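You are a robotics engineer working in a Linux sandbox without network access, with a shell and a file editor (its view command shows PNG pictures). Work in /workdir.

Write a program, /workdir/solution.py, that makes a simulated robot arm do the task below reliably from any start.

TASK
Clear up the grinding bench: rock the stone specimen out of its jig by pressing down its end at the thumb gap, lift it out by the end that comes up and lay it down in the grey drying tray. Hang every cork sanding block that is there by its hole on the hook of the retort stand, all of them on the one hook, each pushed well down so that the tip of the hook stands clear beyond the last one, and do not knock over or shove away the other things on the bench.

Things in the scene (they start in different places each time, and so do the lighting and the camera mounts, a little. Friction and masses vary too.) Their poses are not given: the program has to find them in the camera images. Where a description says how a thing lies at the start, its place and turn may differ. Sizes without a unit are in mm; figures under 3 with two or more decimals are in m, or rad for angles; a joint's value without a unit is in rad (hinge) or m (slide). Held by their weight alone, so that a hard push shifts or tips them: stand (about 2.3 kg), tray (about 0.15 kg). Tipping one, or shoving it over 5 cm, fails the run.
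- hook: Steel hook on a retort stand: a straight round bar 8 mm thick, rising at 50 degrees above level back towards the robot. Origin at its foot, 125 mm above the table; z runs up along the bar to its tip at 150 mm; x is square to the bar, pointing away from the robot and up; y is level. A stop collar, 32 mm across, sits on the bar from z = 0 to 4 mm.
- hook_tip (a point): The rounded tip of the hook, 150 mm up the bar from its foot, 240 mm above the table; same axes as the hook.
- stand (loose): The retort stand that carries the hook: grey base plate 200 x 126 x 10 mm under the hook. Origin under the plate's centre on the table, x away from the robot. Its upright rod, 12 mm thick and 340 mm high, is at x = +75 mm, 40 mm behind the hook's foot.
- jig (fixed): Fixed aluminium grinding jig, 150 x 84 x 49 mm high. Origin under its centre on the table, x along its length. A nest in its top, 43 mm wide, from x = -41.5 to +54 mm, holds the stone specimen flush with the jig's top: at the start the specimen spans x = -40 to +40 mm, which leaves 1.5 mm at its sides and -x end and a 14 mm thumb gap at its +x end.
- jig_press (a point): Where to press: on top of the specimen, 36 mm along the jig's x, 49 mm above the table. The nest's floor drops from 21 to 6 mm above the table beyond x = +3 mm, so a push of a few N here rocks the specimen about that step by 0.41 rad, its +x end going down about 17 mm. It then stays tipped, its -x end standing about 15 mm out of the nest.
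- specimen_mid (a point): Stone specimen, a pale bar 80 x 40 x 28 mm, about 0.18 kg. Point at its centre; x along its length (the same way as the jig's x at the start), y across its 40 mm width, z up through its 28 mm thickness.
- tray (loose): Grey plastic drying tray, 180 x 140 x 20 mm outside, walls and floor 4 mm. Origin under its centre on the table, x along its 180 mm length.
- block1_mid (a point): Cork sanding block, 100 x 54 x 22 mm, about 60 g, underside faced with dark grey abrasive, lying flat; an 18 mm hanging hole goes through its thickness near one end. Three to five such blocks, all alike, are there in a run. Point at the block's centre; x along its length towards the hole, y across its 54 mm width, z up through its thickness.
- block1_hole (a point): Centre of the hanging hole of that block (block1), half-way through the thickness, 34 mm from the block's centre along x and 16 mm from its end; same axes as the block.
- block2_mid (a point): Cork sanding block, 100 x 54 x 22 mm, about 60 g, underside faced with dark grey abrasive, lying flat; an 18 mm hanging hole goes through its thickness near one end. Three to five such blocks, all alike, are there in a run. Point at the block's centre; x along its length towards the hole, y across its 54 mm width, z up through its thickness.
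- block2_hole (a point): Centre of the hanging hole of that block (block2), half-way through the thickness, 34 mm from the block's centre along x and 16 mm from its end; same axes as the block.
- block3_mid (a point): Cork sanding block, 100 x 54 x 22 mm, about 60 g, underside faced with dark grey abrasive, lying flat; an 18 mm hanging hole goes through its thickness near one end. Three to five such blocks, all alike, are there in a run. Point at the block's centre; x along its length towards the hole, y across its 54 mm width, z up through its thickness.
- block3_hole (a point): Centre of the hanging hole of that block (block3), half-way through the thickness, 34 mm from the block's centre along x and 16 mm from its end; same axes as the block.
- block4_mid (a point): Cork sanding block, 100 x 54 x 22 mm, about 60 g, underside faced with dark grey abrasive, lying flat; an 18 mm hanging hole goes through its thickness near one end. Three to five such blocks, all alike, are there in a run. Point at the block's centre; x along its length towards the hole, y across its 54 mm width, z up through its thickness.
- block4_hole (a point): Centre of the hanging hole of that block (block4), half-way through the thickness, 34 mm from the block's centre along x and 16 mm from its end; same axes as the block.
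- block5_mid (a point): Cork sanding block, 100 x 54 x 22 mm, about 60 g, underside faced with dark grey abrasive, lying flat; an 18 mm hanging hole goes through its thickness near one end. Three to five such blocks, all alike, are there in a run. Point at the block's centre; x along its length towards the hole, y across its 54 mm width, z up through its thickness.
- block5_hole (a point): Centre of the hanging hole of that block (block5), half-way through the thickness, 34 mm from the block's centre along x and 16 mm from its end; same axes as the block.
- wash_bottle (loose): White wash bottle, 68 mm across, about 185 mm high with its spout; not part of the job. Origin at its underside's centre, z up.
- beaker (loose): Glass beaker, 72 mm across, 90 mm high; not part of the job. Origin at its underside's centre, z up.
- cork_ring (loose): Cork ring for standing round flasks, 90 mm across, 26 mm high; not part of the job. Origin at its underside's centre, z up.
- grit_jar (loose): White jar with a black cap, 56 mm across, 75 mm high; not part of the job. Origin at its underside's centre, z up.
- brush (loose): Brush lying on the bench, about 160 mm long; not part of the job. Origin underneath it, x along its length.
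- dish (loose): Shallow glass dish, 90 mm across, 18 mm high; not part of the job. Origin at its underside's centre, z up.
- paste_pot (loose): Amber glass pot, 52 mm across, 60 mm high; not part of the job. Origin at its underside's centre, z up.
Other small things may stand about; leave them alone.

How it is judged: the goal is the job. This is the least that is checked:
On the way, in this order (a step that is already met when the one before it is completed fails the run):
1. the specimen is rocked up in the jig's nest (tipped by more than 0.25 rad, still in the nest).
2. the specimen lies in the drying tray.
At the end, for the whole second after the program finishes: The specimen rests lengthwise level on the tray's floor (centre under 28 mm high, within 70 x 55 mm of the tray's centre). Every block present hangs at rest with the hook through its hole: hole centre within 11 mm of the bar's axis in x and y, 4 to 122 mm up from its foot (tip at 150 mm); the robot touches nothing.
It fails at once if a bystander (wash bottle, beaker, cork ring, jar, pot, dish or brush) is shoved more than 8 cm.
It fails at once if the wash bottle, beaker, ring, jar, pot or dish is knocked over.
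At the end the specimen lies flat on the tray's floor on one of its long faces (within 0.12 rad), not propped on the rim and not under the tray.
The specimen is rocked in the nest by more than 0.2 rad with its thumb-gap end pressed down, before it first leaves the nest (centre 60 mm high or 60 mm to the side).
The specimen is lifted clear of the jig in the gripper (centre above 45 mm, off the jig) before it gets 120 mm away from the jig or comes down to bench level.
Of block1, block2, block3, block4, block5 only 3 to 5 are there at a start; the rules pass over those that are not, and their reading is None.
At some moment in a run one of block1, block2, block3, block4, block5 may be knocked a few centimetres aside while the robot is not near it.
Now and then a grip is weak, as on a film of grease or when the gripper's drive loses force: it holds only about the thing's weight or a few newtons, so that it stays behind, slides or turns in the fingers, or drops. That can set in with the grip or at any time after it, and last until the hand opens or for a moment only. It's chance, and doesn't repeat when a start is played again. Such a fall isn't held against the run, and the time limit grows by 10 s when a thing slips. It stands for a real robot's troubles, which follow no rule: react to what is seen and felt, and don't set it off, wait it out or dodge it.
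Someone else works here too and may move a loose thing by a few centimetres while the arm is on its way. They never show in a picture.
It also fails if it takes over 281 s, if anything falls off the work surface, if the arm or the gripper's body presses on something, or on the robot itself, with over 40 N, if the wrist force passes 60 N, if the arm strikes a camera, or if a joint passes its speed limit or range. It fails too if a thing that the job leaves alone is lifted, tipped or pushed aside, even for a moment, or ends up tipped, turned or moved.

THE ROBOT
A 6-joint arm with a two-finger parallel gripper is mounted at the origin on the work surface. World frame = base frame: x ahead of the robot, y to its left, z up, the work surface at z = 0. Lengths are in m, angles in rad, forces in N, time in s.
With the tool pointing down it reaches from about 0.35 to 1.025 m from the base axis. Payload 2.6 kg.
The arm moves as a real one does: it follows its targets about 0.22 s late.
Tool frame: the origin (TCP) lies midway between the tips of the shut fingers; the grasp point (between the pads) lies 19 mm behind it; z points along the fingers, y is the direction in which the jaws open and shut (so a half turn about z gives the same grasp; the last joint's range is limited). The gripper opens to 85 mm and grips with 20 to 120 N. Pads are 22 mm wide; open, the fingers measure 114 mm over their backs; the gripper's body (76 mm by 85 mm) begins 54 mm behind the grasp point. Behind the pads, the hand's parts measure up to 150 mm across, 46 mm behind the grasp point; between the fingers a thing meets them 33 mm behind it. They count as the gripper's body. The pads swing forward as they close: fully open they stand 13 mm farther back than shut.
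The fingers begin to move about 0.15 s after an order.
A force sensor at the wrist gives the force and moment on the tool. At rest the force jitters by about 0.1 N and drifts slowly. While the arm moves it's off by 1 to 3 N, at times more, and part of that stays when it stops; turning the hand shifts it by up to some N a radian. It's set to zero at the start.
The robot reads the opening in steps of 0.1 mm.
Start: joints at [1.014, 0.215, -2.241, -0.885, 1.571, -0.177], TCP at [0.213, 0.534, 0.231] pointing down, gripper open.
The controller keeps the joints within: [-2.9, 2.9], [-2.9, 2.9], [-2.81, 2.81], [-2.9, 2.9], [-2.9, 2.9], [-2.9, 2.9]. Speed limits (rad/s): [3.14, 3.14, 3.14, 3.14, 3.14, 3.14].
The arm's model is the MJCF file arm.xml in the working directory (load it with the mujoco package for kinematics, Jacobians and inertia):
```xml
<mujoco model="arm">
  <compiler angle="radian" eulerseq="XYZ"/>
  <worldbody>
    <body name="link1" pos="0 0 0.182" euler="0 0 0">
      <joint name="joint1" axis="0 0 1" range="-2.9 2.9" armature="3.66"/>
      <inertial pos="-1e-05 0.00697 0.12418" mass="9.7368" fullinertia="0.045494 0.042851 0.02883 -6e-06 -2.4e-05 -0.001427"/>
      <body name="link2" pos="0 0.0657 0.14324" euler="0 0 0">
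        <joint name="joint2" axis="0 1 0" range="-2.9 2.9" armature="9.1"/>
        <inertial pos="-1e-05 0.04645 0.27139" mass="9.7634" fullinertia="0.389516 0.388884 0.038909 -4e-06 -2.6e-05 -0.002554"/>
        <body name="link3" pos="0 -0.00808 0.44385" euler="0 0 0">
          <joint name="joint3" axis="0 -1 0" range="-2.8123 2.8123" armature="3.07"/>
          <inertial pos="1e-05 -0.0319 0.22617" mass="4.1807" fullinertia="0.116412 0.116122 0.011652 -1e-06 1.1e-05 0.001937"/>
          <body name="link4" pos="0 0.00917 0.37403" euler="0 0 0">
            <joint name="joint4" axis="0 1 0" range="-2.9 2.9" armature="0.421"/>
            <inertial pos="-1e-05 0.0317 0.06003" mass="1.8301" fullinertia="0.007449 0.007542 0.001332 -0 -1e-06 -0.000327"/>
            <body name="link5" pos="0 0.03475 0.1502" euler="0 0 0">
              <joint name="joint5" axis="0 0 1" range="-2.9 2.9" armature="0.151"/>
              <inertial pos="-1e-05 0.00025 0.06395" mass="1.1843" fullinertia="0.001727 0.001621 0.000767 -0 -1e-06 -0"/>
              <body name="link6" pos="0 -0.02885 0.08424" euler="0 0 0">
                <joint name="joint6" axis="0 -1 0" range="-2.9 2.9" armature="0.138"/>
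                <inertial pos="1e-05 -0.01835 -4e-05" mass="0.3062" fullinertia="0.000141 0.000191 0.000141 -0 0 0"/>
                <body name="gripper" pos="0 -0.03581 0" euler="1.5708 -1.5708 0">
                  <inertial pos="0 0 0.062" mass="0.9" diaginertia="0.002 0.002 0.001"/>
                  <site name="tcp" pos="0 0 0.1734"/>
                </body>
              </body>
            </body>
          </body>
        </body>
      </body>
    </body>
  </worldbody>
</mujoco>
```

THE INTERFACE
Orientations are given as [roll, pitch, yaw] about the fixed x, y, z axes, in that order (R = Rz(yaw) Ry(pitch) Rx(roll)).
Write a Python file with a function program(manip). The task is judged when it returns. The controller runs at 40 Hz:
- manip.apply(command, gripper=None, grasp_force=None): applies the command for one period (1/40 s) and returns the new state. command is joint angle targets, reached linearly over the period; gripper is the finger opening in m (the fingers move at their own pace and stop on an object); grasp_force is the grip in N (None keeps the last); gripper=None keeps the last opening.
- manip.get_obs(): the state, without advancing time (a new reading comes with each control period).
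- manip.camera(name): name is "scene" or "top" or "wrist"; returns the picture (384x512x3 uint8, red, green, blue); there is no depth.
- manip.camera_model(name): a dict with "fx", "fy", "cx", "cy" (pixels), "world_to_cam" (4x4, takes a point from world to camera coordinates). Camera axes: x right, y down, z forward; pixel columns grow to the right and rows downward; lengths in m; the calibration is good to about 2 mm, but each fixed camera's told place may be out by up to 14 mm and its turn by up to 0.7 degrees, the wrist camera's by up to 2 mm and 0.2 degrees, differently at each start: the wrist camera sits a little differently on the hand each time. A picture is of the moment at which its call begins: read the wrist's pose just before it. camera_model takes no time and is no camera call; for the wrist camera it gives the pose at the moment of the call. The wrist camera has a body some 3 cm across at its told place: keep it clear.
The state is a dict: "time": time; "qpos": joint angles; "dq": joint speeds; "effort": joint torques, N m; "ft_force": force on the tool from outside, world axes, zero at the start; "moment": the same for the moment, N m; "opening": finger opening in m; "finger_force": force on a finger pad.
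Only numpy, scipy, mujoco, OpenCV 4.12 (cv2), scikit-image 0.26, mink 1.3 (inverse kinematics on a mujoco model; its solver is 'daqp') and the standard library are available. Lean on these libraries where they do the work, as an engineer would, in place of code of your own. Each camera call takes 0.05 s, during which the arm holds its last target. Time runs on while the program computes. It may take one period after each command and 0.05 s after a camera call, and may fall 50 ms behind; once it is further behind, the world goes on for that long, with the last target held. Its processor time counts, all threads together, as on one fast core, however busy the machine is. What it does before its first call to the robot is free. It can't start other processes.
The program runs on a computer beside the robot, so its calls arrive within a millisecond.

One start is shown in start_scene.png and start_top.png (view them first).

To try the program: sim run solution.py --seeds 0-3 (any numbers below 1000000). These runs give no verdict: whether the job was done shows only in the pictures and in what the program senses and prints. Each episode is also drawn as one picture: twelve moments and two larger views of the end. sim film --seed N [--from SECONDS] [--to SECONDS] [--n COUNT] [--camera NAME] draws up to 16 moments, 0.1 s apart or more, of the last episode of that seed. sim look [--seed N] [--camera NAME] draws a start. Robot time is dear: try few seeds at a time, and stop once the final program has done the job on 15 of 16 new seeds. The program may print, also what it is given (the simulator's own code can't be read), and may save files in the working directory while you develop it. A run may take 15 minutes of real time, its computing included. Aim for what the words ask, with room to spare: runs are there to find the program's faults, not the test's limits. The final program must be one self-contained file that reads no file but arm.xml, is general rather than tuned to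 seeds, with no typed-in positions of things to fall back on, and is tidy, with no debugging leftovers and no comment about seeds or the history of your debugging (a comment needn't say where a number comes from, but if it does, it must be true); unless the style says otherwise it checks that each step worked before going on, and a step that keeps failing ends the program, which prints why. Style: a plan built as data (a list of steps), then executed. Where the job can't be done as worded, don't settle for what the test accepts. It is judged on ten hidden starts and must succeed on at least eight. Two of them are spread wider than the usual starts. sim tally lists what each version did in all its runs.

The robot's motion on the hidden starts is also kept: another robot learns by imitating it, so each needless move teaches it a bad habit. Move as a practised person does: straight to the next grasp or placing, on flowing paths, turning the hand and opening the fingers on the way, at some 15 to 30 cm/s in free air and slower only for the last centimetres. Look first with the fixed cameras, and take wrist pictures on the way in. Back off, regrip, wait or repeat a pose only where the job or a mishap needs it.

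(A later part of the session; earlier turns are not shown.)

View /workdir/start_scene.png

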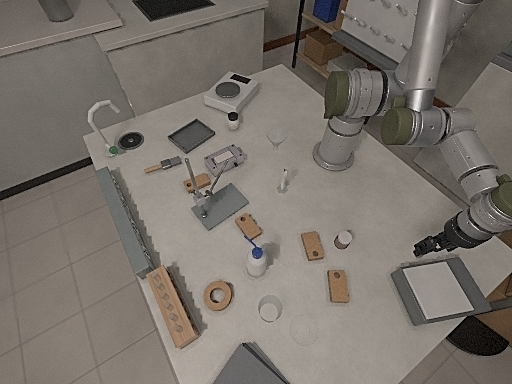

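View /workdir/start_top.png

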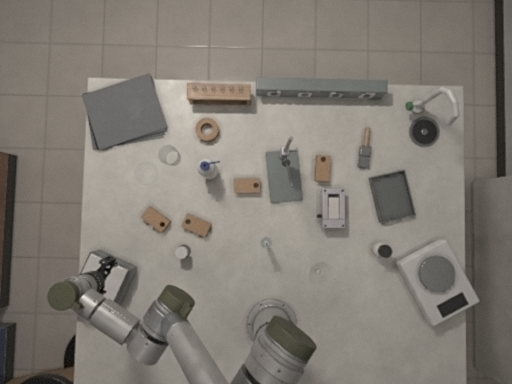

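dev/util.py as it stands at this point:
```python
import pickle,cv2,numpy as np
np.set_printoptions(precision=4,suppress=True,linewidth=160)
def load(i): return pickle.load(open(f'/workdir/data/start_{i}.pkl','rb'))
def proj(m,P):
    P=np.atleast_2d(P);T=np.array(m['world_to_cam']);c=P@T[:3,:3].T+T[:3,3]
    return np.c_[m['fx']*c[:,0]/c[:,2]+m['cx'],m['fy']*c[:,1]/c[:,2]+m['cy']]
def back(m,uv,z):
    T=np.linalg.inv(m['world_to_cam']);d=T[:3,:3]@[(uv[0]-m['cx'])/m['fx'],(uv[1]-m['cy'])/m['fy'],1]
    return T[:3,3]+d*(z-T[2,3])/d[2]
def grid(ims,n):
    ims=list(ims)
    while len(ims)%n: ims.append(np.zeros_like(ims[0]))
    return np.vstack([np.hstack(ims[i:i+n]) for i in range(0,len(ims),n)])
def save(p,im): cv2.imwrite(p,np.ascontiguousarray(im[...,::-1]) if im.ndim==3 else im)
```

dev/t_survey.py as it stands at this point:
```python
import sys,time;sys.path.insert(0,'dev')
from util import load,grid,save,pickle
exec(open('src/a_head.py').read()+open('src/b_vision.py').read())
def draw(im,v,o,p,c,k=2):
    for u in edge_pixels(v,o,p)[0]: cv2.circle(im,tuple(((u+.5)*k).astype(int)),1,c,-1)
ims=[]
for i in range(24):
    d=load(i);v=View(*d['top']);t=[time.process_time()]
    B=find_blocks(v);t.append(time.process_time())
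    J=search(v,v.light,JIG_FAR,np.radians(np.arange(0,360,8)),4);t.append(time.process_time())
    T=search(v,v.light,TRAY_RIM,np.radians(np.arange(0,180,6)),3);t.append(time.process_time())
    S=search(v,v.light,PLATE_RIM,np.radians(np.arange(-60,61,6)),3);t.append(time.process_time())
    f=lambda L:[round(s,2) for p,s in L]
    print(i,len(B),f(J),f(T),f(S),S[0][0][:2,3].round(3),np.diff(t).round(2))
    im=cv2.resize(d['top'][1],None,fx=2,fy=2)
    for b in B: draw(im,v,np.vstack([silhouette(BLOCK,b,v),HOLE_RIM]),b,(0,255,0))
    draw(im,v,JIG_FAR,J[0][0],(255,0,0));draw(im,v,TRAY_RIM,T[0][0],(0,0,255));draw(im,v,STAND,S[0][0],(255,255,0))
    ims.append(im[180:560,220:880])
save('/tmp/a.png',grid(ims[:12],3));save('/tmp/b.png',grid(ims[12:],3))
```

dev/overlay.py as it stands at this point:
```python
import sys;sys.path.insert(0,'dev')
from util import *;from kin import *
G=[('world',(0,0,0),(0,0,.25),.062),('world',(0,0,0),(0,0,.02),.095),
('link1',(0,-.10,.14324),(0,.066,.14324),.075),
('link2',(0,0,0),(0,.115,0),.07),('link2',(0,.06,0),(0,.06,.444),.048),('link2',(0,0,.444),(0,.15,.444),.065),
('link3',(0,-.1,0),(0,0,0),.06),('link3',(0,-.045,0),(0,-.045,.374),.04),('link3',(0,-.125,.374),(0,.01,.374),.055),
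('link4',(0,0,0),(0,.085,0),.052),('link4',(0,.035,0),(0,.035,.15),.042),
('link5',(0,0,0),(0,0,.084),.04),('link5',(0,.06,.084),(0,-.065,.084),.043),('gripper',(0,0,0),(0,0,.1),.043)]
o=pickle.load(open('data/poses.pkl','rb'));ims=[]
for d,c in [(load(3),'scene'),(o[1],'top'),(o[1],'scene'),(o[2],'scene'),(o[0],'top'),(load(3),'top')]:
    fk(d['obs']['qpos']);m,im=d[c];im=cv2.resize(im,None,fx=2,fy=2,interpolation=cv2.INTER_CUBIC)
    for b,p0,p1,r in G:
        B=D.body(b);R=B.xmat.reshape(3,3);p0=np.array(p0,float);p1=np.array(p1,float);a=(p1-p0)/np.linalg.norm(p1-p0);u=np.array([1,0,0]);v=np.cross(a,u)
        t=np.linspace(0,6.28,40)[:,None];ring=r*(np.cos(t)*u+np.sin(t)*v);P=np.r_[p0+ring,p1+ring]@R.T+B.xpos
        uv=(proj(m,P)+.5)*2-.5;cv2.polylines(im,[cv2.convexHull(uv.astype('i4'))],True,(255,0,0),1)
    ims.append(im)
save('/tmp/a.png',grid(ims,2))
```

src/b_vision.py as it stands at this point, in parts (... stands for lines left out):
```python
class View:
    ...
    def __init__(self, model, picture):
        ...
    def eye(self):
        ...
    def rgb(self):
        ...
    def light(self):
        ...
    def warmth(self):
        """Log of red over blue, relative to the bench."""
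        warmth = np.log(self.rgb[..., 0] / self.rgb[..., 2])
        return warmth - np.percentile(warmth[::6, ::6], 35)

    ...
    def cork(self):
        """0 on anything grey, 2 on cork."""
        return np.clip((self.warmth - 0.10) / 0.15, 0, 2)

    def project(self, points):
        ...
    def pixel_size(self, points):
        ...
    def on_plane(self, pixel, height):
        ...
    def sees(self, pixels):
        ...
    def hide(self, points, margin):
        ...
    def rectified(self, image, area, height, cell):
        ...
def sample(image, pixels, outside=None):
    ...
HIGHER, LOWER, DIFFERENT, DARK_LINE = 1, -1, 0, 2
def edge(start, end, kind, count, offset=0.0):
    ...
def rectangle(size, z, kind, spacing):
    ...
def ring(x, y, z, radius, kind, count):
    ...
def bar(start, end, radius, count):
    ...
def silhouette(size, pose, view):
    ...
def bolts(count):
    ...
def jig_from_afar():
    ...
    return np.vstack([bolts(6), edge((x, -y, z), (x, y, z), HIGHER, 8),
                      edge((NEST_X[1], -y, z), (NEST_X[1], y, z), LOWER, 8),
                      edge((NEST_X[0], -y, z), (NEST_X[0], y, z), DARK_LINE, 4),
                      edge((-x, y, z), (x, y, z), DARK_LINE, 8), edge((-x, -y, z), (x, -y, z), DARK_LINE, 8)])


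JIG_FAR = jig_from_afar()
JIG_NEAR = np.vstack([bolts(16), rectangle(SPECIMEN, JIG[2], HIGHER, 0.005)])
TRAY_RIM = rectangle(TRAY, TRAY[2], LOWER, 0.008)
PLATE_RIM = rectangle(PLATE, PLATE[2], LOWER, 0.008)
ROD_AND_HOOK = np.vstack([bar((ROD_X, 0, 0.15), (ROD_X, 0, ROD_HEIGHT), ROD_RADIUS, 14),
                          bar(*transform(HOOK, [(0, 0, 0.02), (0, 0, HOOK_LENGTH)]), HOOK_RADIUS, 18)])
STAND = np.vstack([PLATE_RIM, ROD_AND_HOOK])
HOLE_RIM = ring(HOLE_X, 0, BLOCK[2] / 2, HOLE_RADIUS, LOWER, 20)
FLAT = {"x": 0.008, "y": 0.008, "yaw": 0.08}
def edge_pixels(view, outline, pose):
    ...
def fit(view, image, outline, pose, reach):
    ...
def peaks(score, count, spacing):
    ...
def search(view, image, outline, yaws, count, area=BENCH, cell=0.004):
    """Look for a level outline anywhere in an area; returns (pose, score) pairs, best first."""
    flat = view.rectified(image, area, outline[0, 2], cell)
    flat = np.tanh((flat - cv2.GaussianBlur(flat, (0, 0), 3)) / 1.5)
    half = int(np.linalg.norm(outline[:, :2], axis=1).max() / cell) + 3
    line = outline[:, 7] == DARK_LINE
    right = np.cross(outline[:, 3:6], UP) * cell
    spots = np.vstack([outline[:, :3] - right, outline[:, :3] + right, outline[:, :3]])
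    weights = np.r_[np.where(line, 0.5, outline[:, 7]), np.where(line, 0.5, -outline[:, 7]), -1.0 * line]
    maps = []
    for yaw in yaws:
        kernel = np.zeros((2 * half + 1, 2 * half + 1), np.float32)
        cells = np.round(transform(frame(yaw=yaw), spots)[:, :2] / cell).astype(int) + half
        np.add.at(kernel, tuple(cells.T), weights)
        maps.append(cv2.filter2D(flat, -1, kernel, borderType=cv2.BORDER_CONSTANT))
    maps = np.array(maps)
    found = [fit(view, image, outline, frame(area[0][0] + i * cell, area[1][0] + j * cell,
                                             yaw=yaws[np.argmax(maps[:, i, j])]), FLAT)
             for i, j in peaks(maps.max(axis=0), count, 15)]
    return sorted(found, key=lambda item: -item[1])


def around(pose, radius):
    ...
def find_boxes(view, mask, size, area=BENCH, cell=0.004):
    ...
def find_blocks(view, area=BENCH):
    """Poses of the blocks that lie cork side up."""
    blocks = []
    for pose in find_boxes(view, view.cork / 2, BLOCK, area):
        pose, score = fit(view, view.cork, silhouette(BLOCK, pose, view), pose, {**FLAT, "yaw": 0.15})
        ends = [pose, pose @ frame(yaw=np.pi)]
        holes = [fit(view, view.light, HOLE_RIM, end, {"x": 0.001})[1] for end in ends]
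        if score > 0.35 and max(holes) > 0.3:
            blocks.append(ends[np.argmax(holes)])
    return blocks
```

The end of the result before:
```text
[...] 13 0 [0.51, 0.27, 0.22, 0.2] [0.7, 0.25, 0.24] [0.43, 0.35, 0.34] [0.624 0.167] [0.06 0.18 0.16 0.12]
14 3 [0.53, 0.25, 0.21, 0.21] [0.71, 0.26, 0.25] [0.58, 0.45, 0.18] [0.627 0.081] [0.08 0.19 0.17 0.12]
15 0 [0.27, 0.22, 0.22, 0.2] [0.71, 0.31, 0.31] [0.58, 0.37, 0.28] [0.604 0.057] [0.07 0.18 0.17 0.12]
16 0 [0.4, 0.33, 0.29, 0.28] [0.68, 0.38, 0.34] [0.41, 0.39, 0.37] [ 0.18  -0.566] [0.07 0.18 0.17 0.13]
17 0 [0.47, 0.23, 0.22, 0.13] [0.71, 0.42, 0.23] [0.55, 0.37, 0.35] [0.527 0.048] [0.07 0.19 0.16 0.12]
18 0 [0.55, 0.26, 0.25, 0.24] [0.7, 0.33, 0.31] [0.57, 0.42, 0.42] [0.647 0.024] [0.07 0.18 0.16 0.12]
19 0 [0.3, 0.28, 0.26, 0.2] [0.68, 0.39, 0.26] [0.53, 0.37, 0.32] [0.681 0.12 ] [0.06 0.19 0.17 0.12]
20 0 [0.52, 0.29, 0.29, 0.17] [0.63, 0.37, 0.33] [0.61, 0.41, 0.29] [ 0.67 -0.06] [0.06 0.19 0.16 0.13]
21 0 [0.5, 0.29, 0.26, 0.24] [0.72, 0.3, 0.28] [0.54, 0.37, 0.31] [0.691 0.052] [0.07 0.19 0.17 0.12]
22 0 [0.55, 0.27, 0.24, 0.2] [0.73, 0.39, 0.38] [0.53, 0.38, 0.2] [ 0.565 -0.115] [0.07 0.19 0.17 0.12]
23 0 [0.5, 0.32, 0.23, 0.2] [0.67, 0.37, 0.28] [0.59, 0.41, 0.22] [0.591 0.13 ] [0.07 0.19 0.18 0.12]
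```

```bash
cd /workdir; cat > dev/t2.py <<'E'
import sys,time;sys.path.insert(0,'dev')
from util import load,grid,save,pickle
exec(open('src/a_head.py').read()+open('src/b_vision.py').read())
ims=[]
for i in [0,2,12,16,19,13]:
    d=load(i);v=View(*d['top'])
    print(i,np.percentile(v.warmth[130:250,150:400],[1,10,50,90,97,99]).round(2))
    for p in find_boxes(v,v.cork/2,BLOCK):
        q,s=fit(v,v.cork,silhouette(BLOCK,p,v),p,FLAT);print('  ',p[:2,3],round(s,2),[round(fit(v,v.light,HOLE_RIM,e,{'x':.001})[1],2) for e in (q,q@frame(yaw=np.pi))])
    ims+=[cv2.resize(d['top'][1][90:280,110:440],None,fx=2,fy=2),cv2.resize(np.dstack([(v.cork*127).astype('u1')]*3)[90:280,110:440],None,fx=2,fy=2),cv2.resize(d['scene'][1][120:310,60:390],None,fx=2,fy=2)]
save('/tmp/a.png',grid(ims,3))
E
python dev/t2.py
```

View /tmp/a.png

```text
0 [-0.08 -0.05 -0.    0.01  0.23  0.29]
2 [-0.06 -0.02 -0.    0.02  0.28  0.34]
   [ 0.704 -0.184] 0.45 [0.01, 0.73]
   [0.66  0.228] 0.42 [0.84, -0.07]
   [0.472 0.276] 0.45 [0.76, -0.12]
12 [-0.05 -0.03 -0.    0.01  0.27  0.35]
   [ 0.624 -0.204] 0.43 [-0.07, 0.79]
   [0.62  0.276] 0.43 [-0.03, 0.76]
   [0.424 0.332] 0.44 [0.75, -0.01]
16 [-0.07 -0.04 -0.    0.03  0.26  0.31]
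19 [-0.07 -0.04  0.    0.03  0.21  0.26]
13 [-0.05 -0.02 -0.    0.02  0.24  0.29]
```

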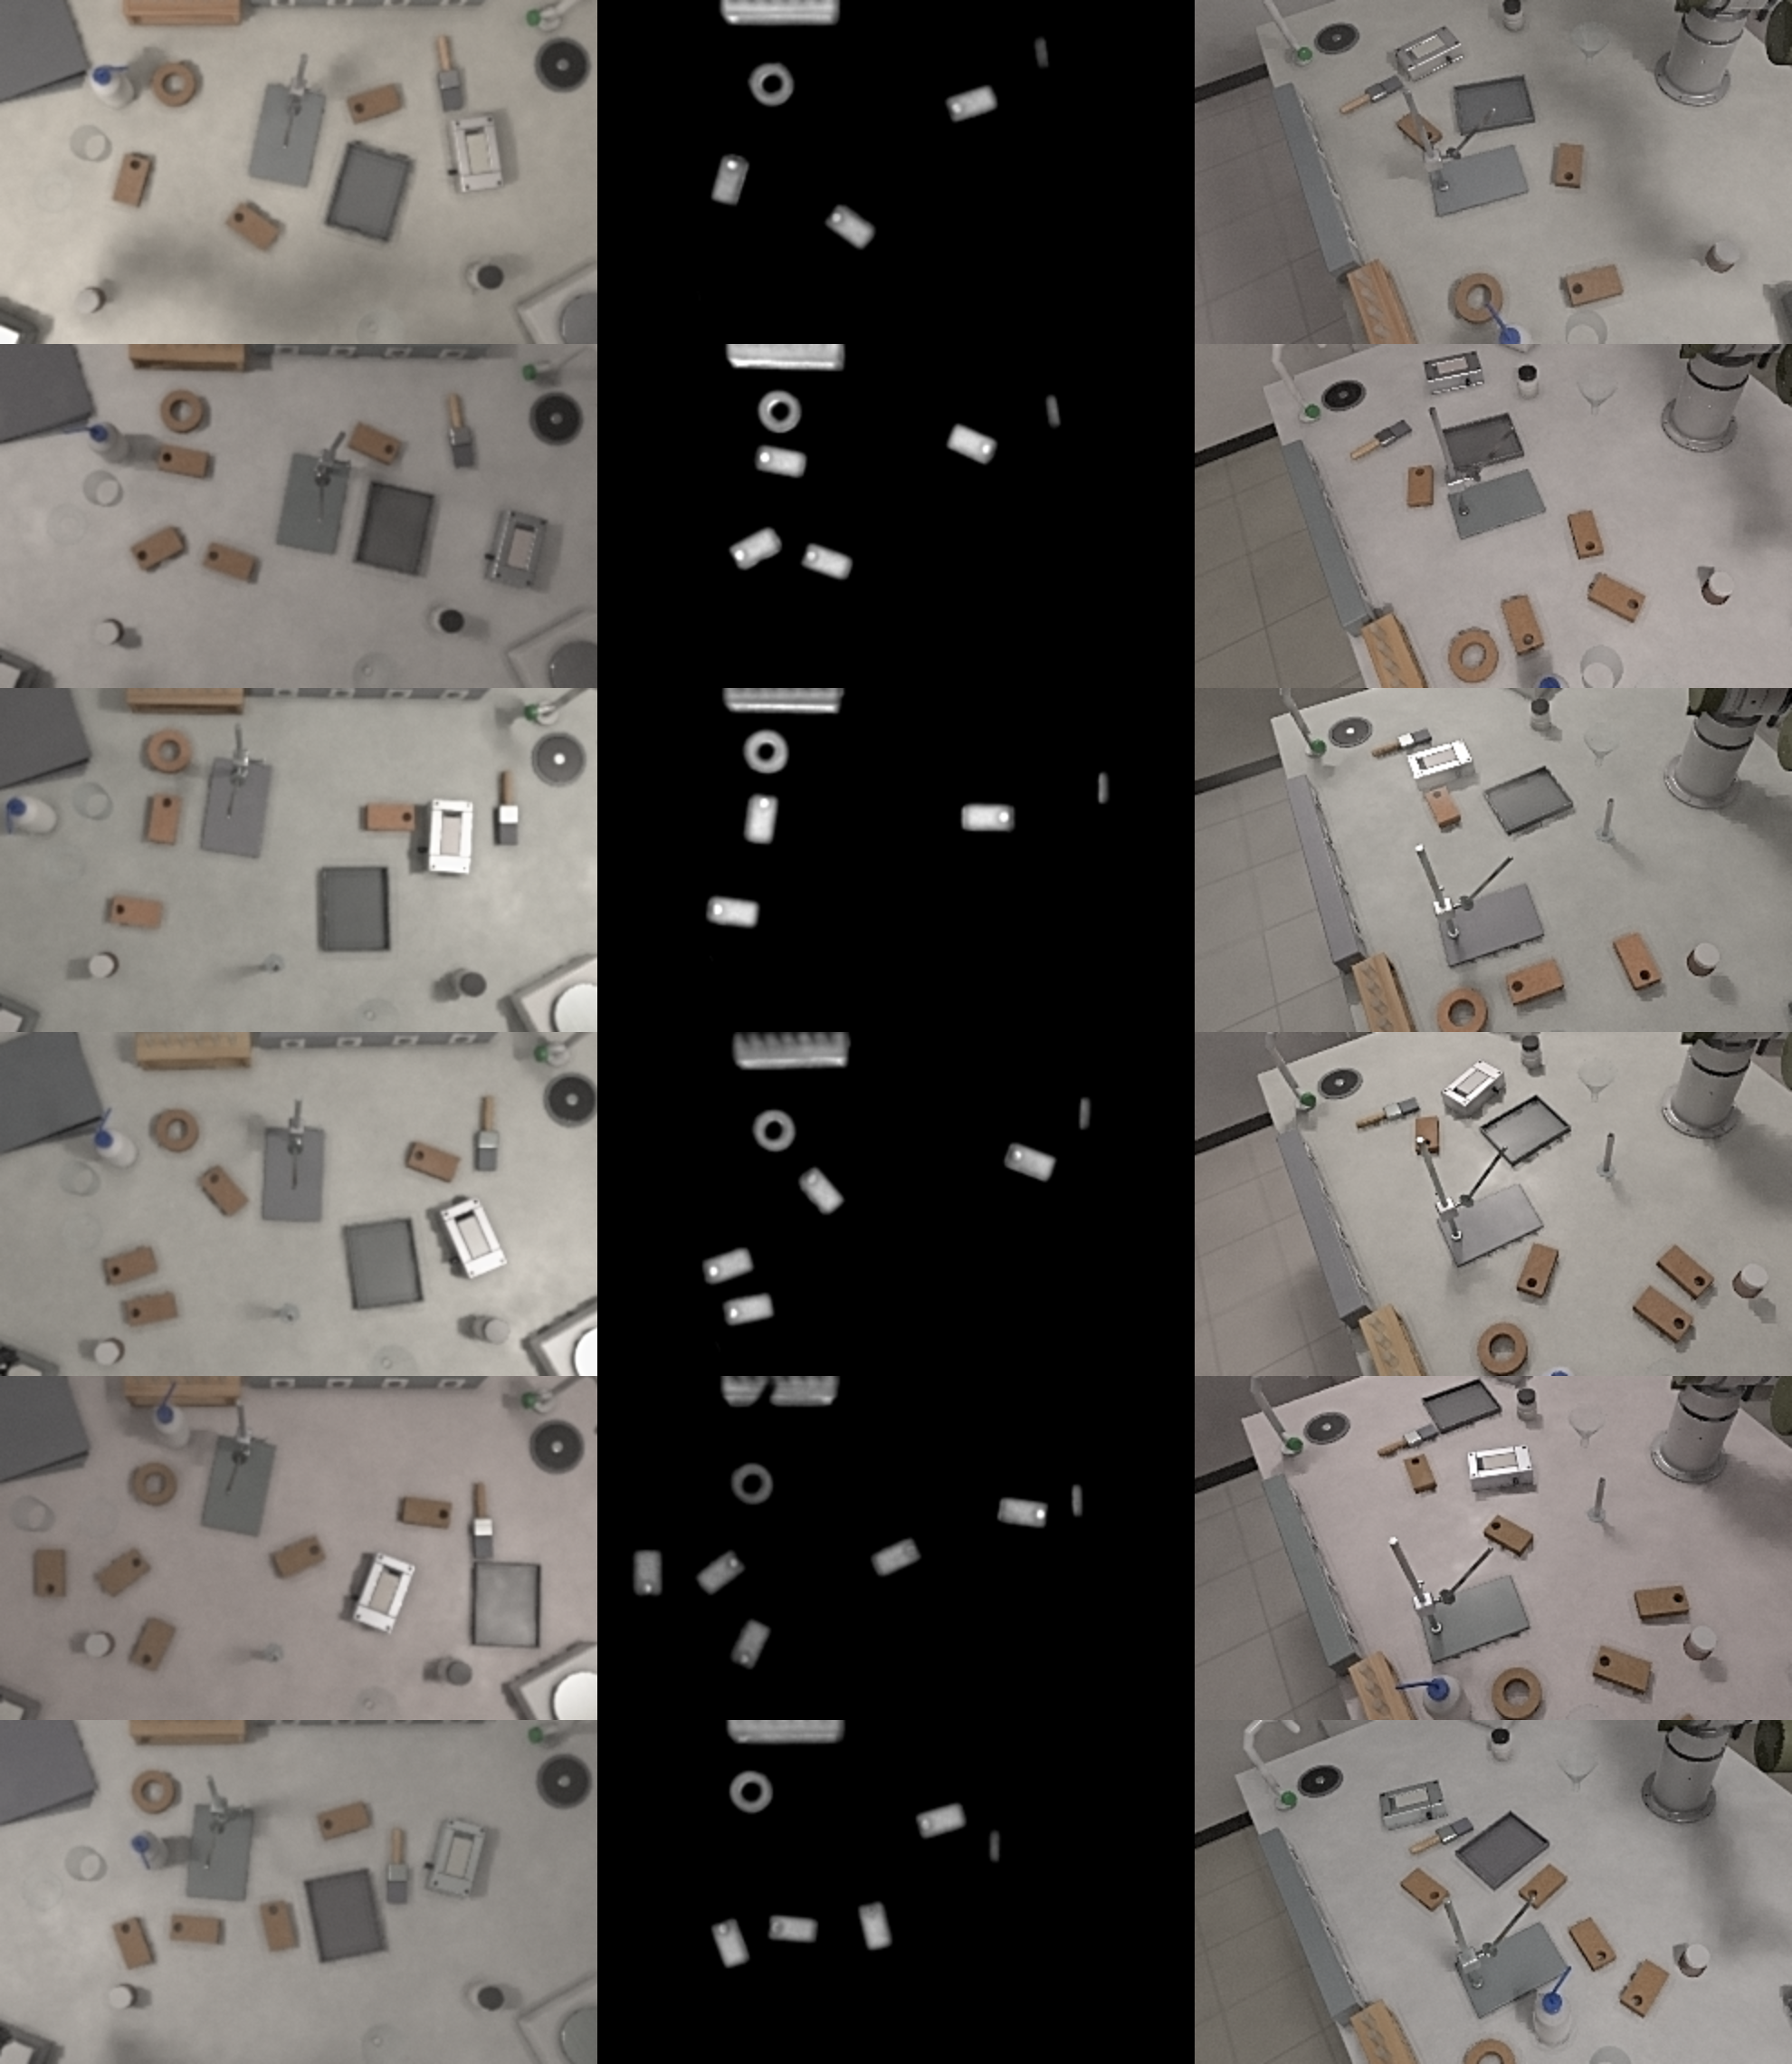

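```bash
cd /workdir; python - <<'E'
s=open('src/b_vision.py').read()
s=s.replace('''        """Log of red over blue, relative to the bench."""
        warmth = np.log(self.rgb[..., 0] / self.rgb[..., 2])
        return warmth - np.percentile(warmth[::6, ::6], 35)
''','''        """Log of red over blue, relative to the bench: 0 on anything grey, 2 or more on cork."""
        warmth = np.log(self.rgb[..., 0] / self.rgb[..., 2]) / 0.1
        return warmth - np.percentile(warmth[::6, ::6], 40)
''')
s=s.replace('''        """0 on anything grey, 2 on cork."""
        return np.clip((self.warmth - 0.10) / 0.15, 0, 2)''','''        return np.clip(self.warmth - 0.8, 0, 1)''')
s=s.replace("view.cork / 2, BLOCK","view.cork, BLOCK").replace("fit(view, view.cork, silhouette","fit(view, view.warmth, silhouette")
s=s.replace("(0, 0), 3)) / 1.5)","(0, 0), 3)) / 0.6)")
s=s.replace('''JIG_NEAR =''','''JIG_RIM = rectangle(JIG, JIG[2], DIFFERENT, 0.012)
JIG_NEAR =''')
open('src/b_vision.py','w').write(s)
s=open('dev/t_survey.py').read()
s=s.replace("np.arange(-60,61,6)),3)","np.arange(-60,61,6)),6);w=View(*d['scene']);S=sorted([(p,fit(v,v.light,STAND,p,FLAT)[1]+fit(w,w.light,STAND,p,{'x':.035,'y':.035,'yaw':.05})[1]) for p,s in S if distance(p,T[0][0])>.1],key=lambda a:-a[1])")
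s=s.replace("0,360,8)),4)","0,360,8)),4);J=sorted([(p,s+.5*fit(v,v.light,JIG_RIM,p,{'x':.002})[1]) for p,s in J],key=lambda a:-a[1])")
open('dev/t_survey.py','w').write(s)
E
export OMP_NUM_THREADS=1 OPENBLAS_NUM_THREADS=1; python dev/t_survey.py
```

View /tmp/b.png

```text
0 3 [0.7, 0.56, 0.43, 0.29] [0.67, 0.43, 0.39] [0.94, 0.62, 0.55, 0.47, 0.36] [0.617 0.002] [0.09 0.18 0.15 0.19]
1 5 [0.67, 0.35, 0.31, 0.28] [0.72, 0.48, 0.32] [1.22, 0.81, 0.67, 0.53, 0.47] [0.653 0.132] [0.08 0.17 0.15 0.18]
2 4 [0.57, 0.47, 0.46, 0.29] [0.73, 0.46, 0.46] [1.11, 0.72, 0.67, 0.53, 0.52] [ 0.576 -0.053] [0.08 0.16 0.15 0.19]
3 5 [0.72, 0.48, 0.4, 0.29] [0.59, 0.39, 0.34] [1.1, 0.93, 0.69, 0.54, 0.5] [ 0.605 -0.139] [0.09 0.17 0.17 0.21]
4 5 [0.81, 0.47, 0.44, 0.25] [0.74, 0.31, 0.29] [1.19, 0.56, 0.53, 0.52, 0.43] [ 0.663 -0.012] [0.11 0.21 0.16 0.23]
5 4 [0.8, 0.44, 0.38, 0.38] [0.73, 0.43, 0.38] [1.24, 0.79, 0.78, 0.67, 0.62] [0.589 0.11 ] [0.1  0.17 0.16 0.19]
6 3 [0.74, 0.46, 0.45, 0.4] [0.65, 0.34, 0.23] [1.1, 0.71, 0.51, 0.4, 0.39] [0.658 0.087] [0.08 0.16 0.15 0.2 ]
7 5 [0.69, 0.43, 0.38, 0.33] [0.71, 0.27, 0.26] [1.22, 0.94, 0.47, 0.44, 0.41] [0.639 0.038] [0.09 0.17 0.15 0.18]
8 3 [0.78, 0.44, 0.43, 0.34] [0.69, 0.42, 0.36] [1.18, 0.76, 0.64, 0.55, 0.52] [ 0.644 -0.018] [0.08 0.16 0.14 0.19]
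9 4 [0.74, 0.47, 0.39, 0.34] [0.68, 0.45, 0.38] [1.12, 0.74, 0.73, 0.57, 0.3] [0.697 0.012] [0.07 0.16 0.14 0.18]
10 3 [0.73, 0.44, 0.32, 0.31] [0.67, 0.42, 0.3] [1.05, 0.63, 0.54, 0.48, 0.43] [0.586 0.081] [0.08 0.21 0.15 0.18]
11 4 [0.7, 0.57, 0.5, 0.27] [0.75, 0.42, 0.28] [1.23, 0.64, 0.55, 0.55, 0.49] [ 0.628 -0.01 ] [0.09 0.22 0.19 0.23]
12 3 [0.46, 0.41, 0.37, 0.22] [0.7, 0.35, 0.33] [1.09, 0.56, 0.53, 0.44, 0.43] [0.644 0.124] [0.08 0.17 0.16 0.2 ]
13 4 [0.74, 0.47, 0.42, 0.32] [0.7, 0.4, 0.25] [0.98, 0.67, 0.67, 0.59, 0.46] [0.624 0.167] [0.08 0.17 0.15 0.22]
14 5 [0.75, 0.45, 0.35, 0.31] [0.71, 0.25, 0.23] [1.2, 0.71, 0.41, 0.4, 0.39] [0.627 0.081] [0.1  0.17 0.17 0.21]
15 5 [0.58, 0.42, 0.35, 0.34] [0.71, 0.31, 0.27] [1.21, 0.8, 0.61, 0.58, 0.54] [0.604 0.057] [0.09 0.17 0.14 0.18]
16 4 [0.75, 0.41, 0.39, 0.38] [0.68, 0.38, 0.34] [1.14, 0.51, 0.48, 0.47, 0.46] [0.599 0.003] [0.08 0.16 0.14 0.19]
17 4 [0.63, 0.42, 0.31, 0.27] [0.71, 0.42, 0.39] [1.15, 0.93, 0.77, 0.69, 0.62] [0.527 0.048] [0.09 0.16 0.15 0.19]
18 5 [0.82, 0.5, 0.43, 0.36] [0.7, 0.3, 0.26] [1.21, 0.83, 0.62, 0.55, 0.44] [0.647 0.024] [0.09 0.18 0.15 0.19]
19 5 [0.61, 0.42, 0.37, 0.3] [0.68, 0.39, 0.33] [1.17, 0.58, 0.58, 0.43] [0.681 0.12 ] [0.09 0.16 0.15 0.18]
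20 4 [0.8, 0.5, 0.47, 0.43] [0.63, 0.4, 0.33] [1.23, 0.63, 0.59, 0.55, 0.49] [ 0.67 -0.06] [0.09 0.16 0.14 0.18]
21 3 [0.77, 0.45, 0.38, 0.38] [0.72, 0.3, 0.28] [1.17, 0.57, 0.55, 0.55, 0.51] [0.691 0.052] [0.08 0.15 0.14 0.18]
22 5 [0.77, 0.42, 0.38, 0.32] [0.73, 0.39, 0.39] [1.08, 0.74, 0.53, 0.48, 0.45] [ 0.565 -0.115] [0.08 0.16 0.14 0.18]
23 3 [0.56, 0.39, 0.37, 0.36] [0.67, 0.29, 0.28] [1.18, 0.68, 0.45, 0.44, 0.38] [0.591 0.13 ] [0.08 0.16 0.15 0.19]
```

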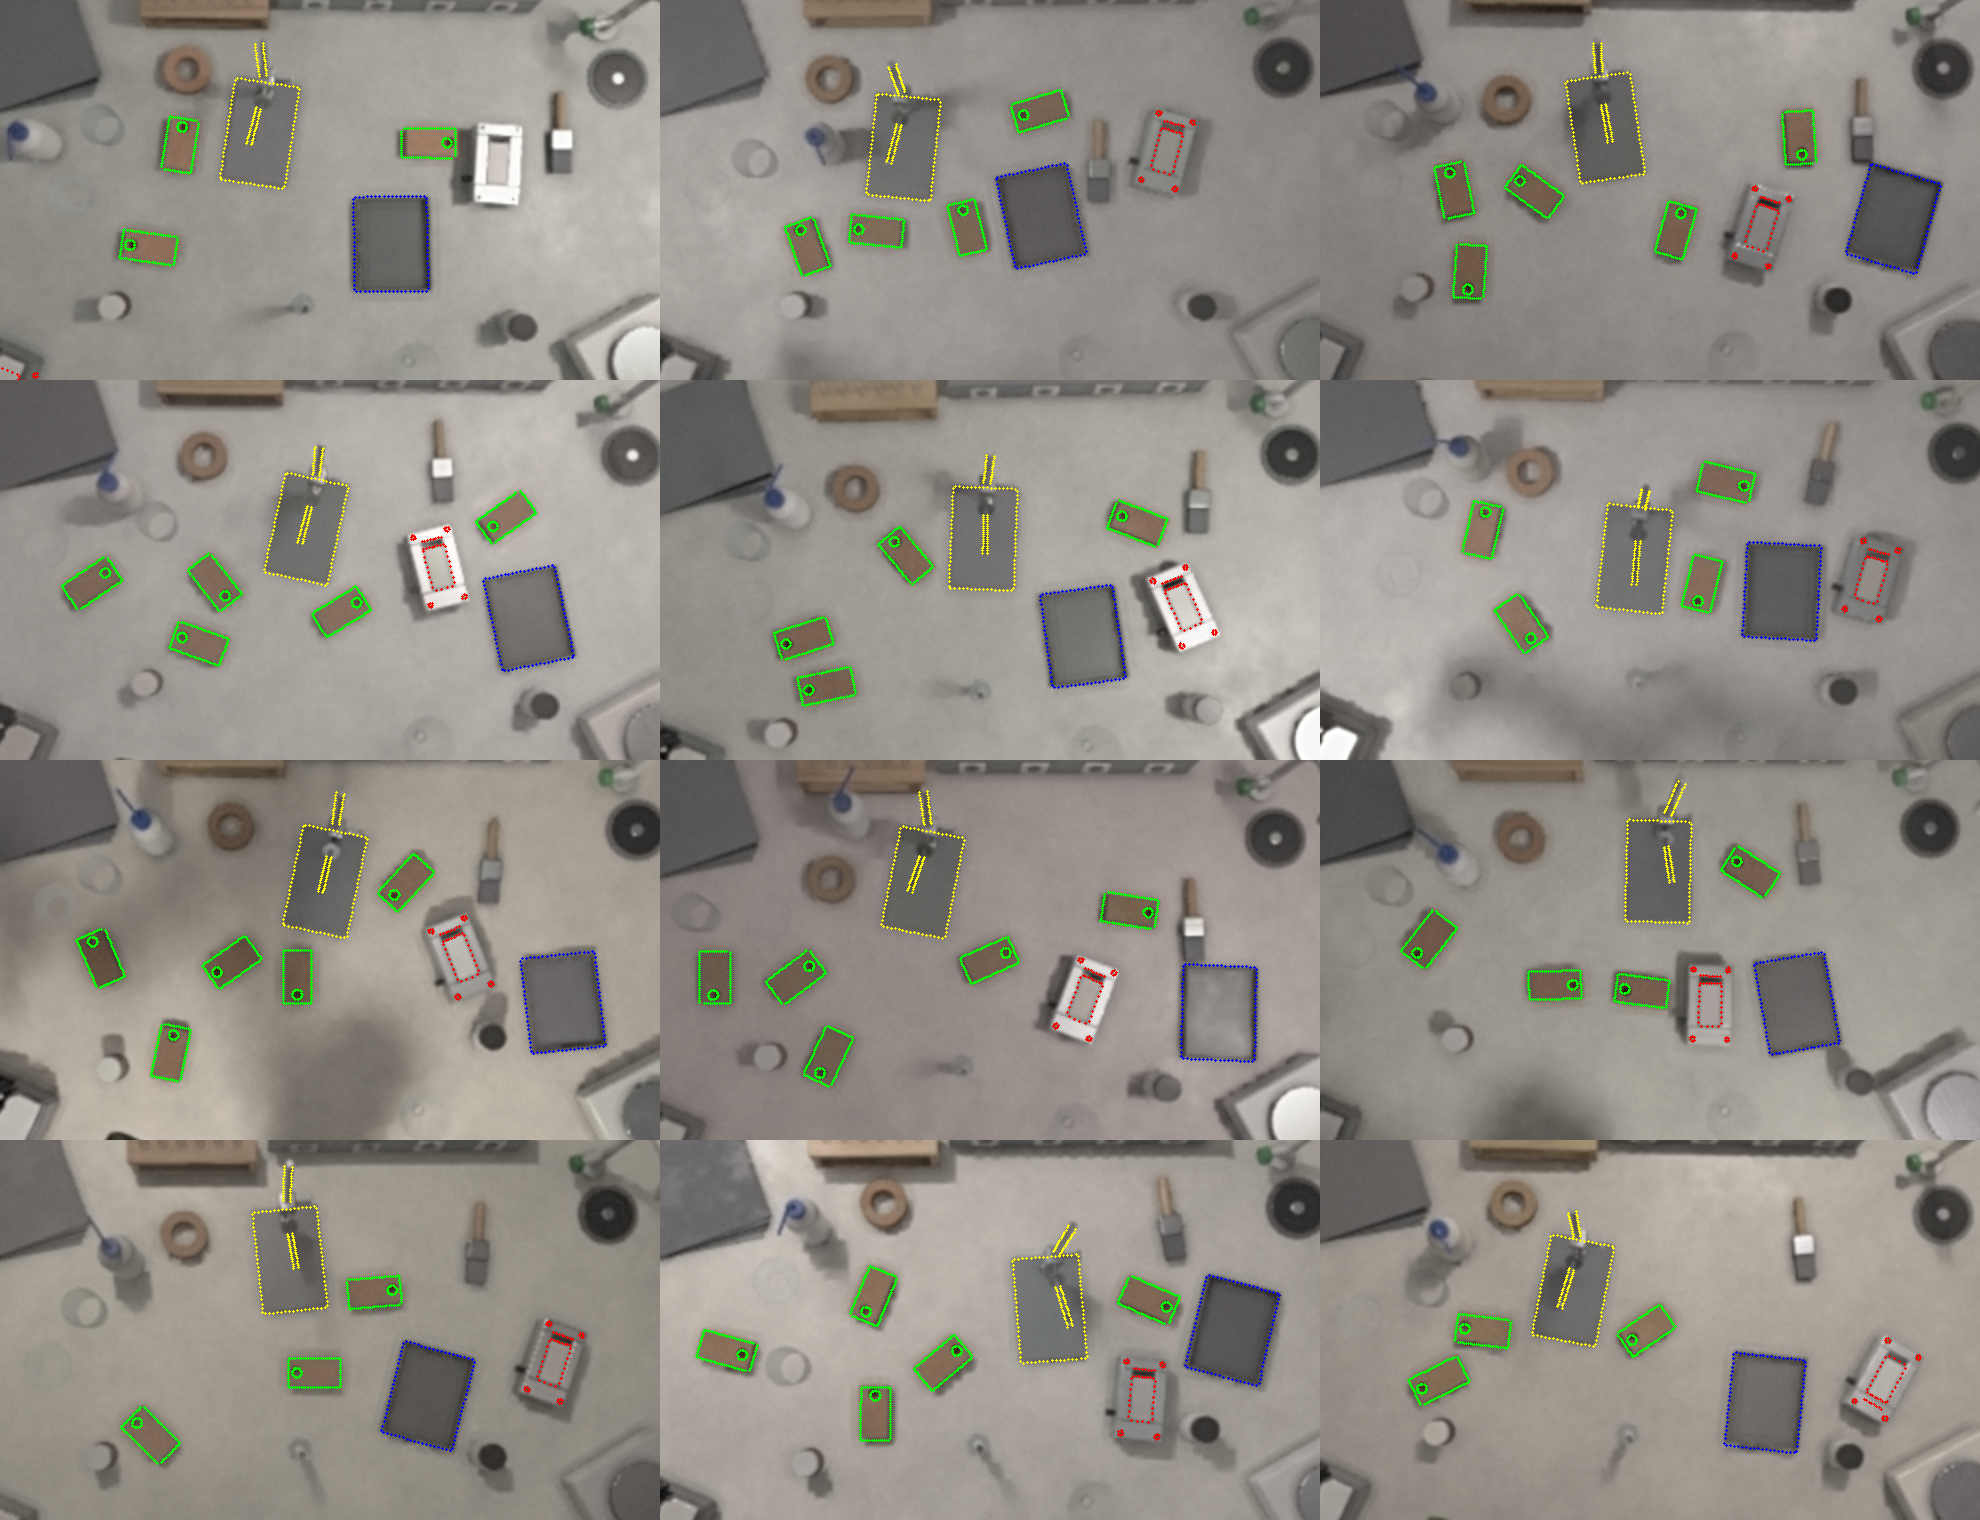

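```bash
cd /workdir; cat > dev/t2.py <<'E'
import sys,time;sys.path.insert(0,'dev')
from util import load,grid,save,pickle
exec(open('src/a_head.py').read()+open('src/b_vision.py').read())
ims=[]
for i,j in [(12,(.585,-.33)),(23,(.42,-.48)),(15,(.53,-.2)),(2,(.48,-.49))]:
    d=load(i)
    for c,p,r in [('top',(*j,.05),28),('scene',(*j,.05),28),('top',(.6,.42,.05),55),('scene',(.6,.42,.05),70),('scene',(.31,.4,.03),30)]:
        v=View(*d[c]);u,w=v.project(np.array(p)).astype(int)
        ims.append(cv2.resize(cv2.getRectSubPix(d[c][1],(2*r,2*r),(int(u),int(w))),(400,400),interpolation=cv2.INTER_CUBIC))
save('/tmp/a.png',grid(ims,5))
E
python dev/t2.py
```

View /tmp/a.png

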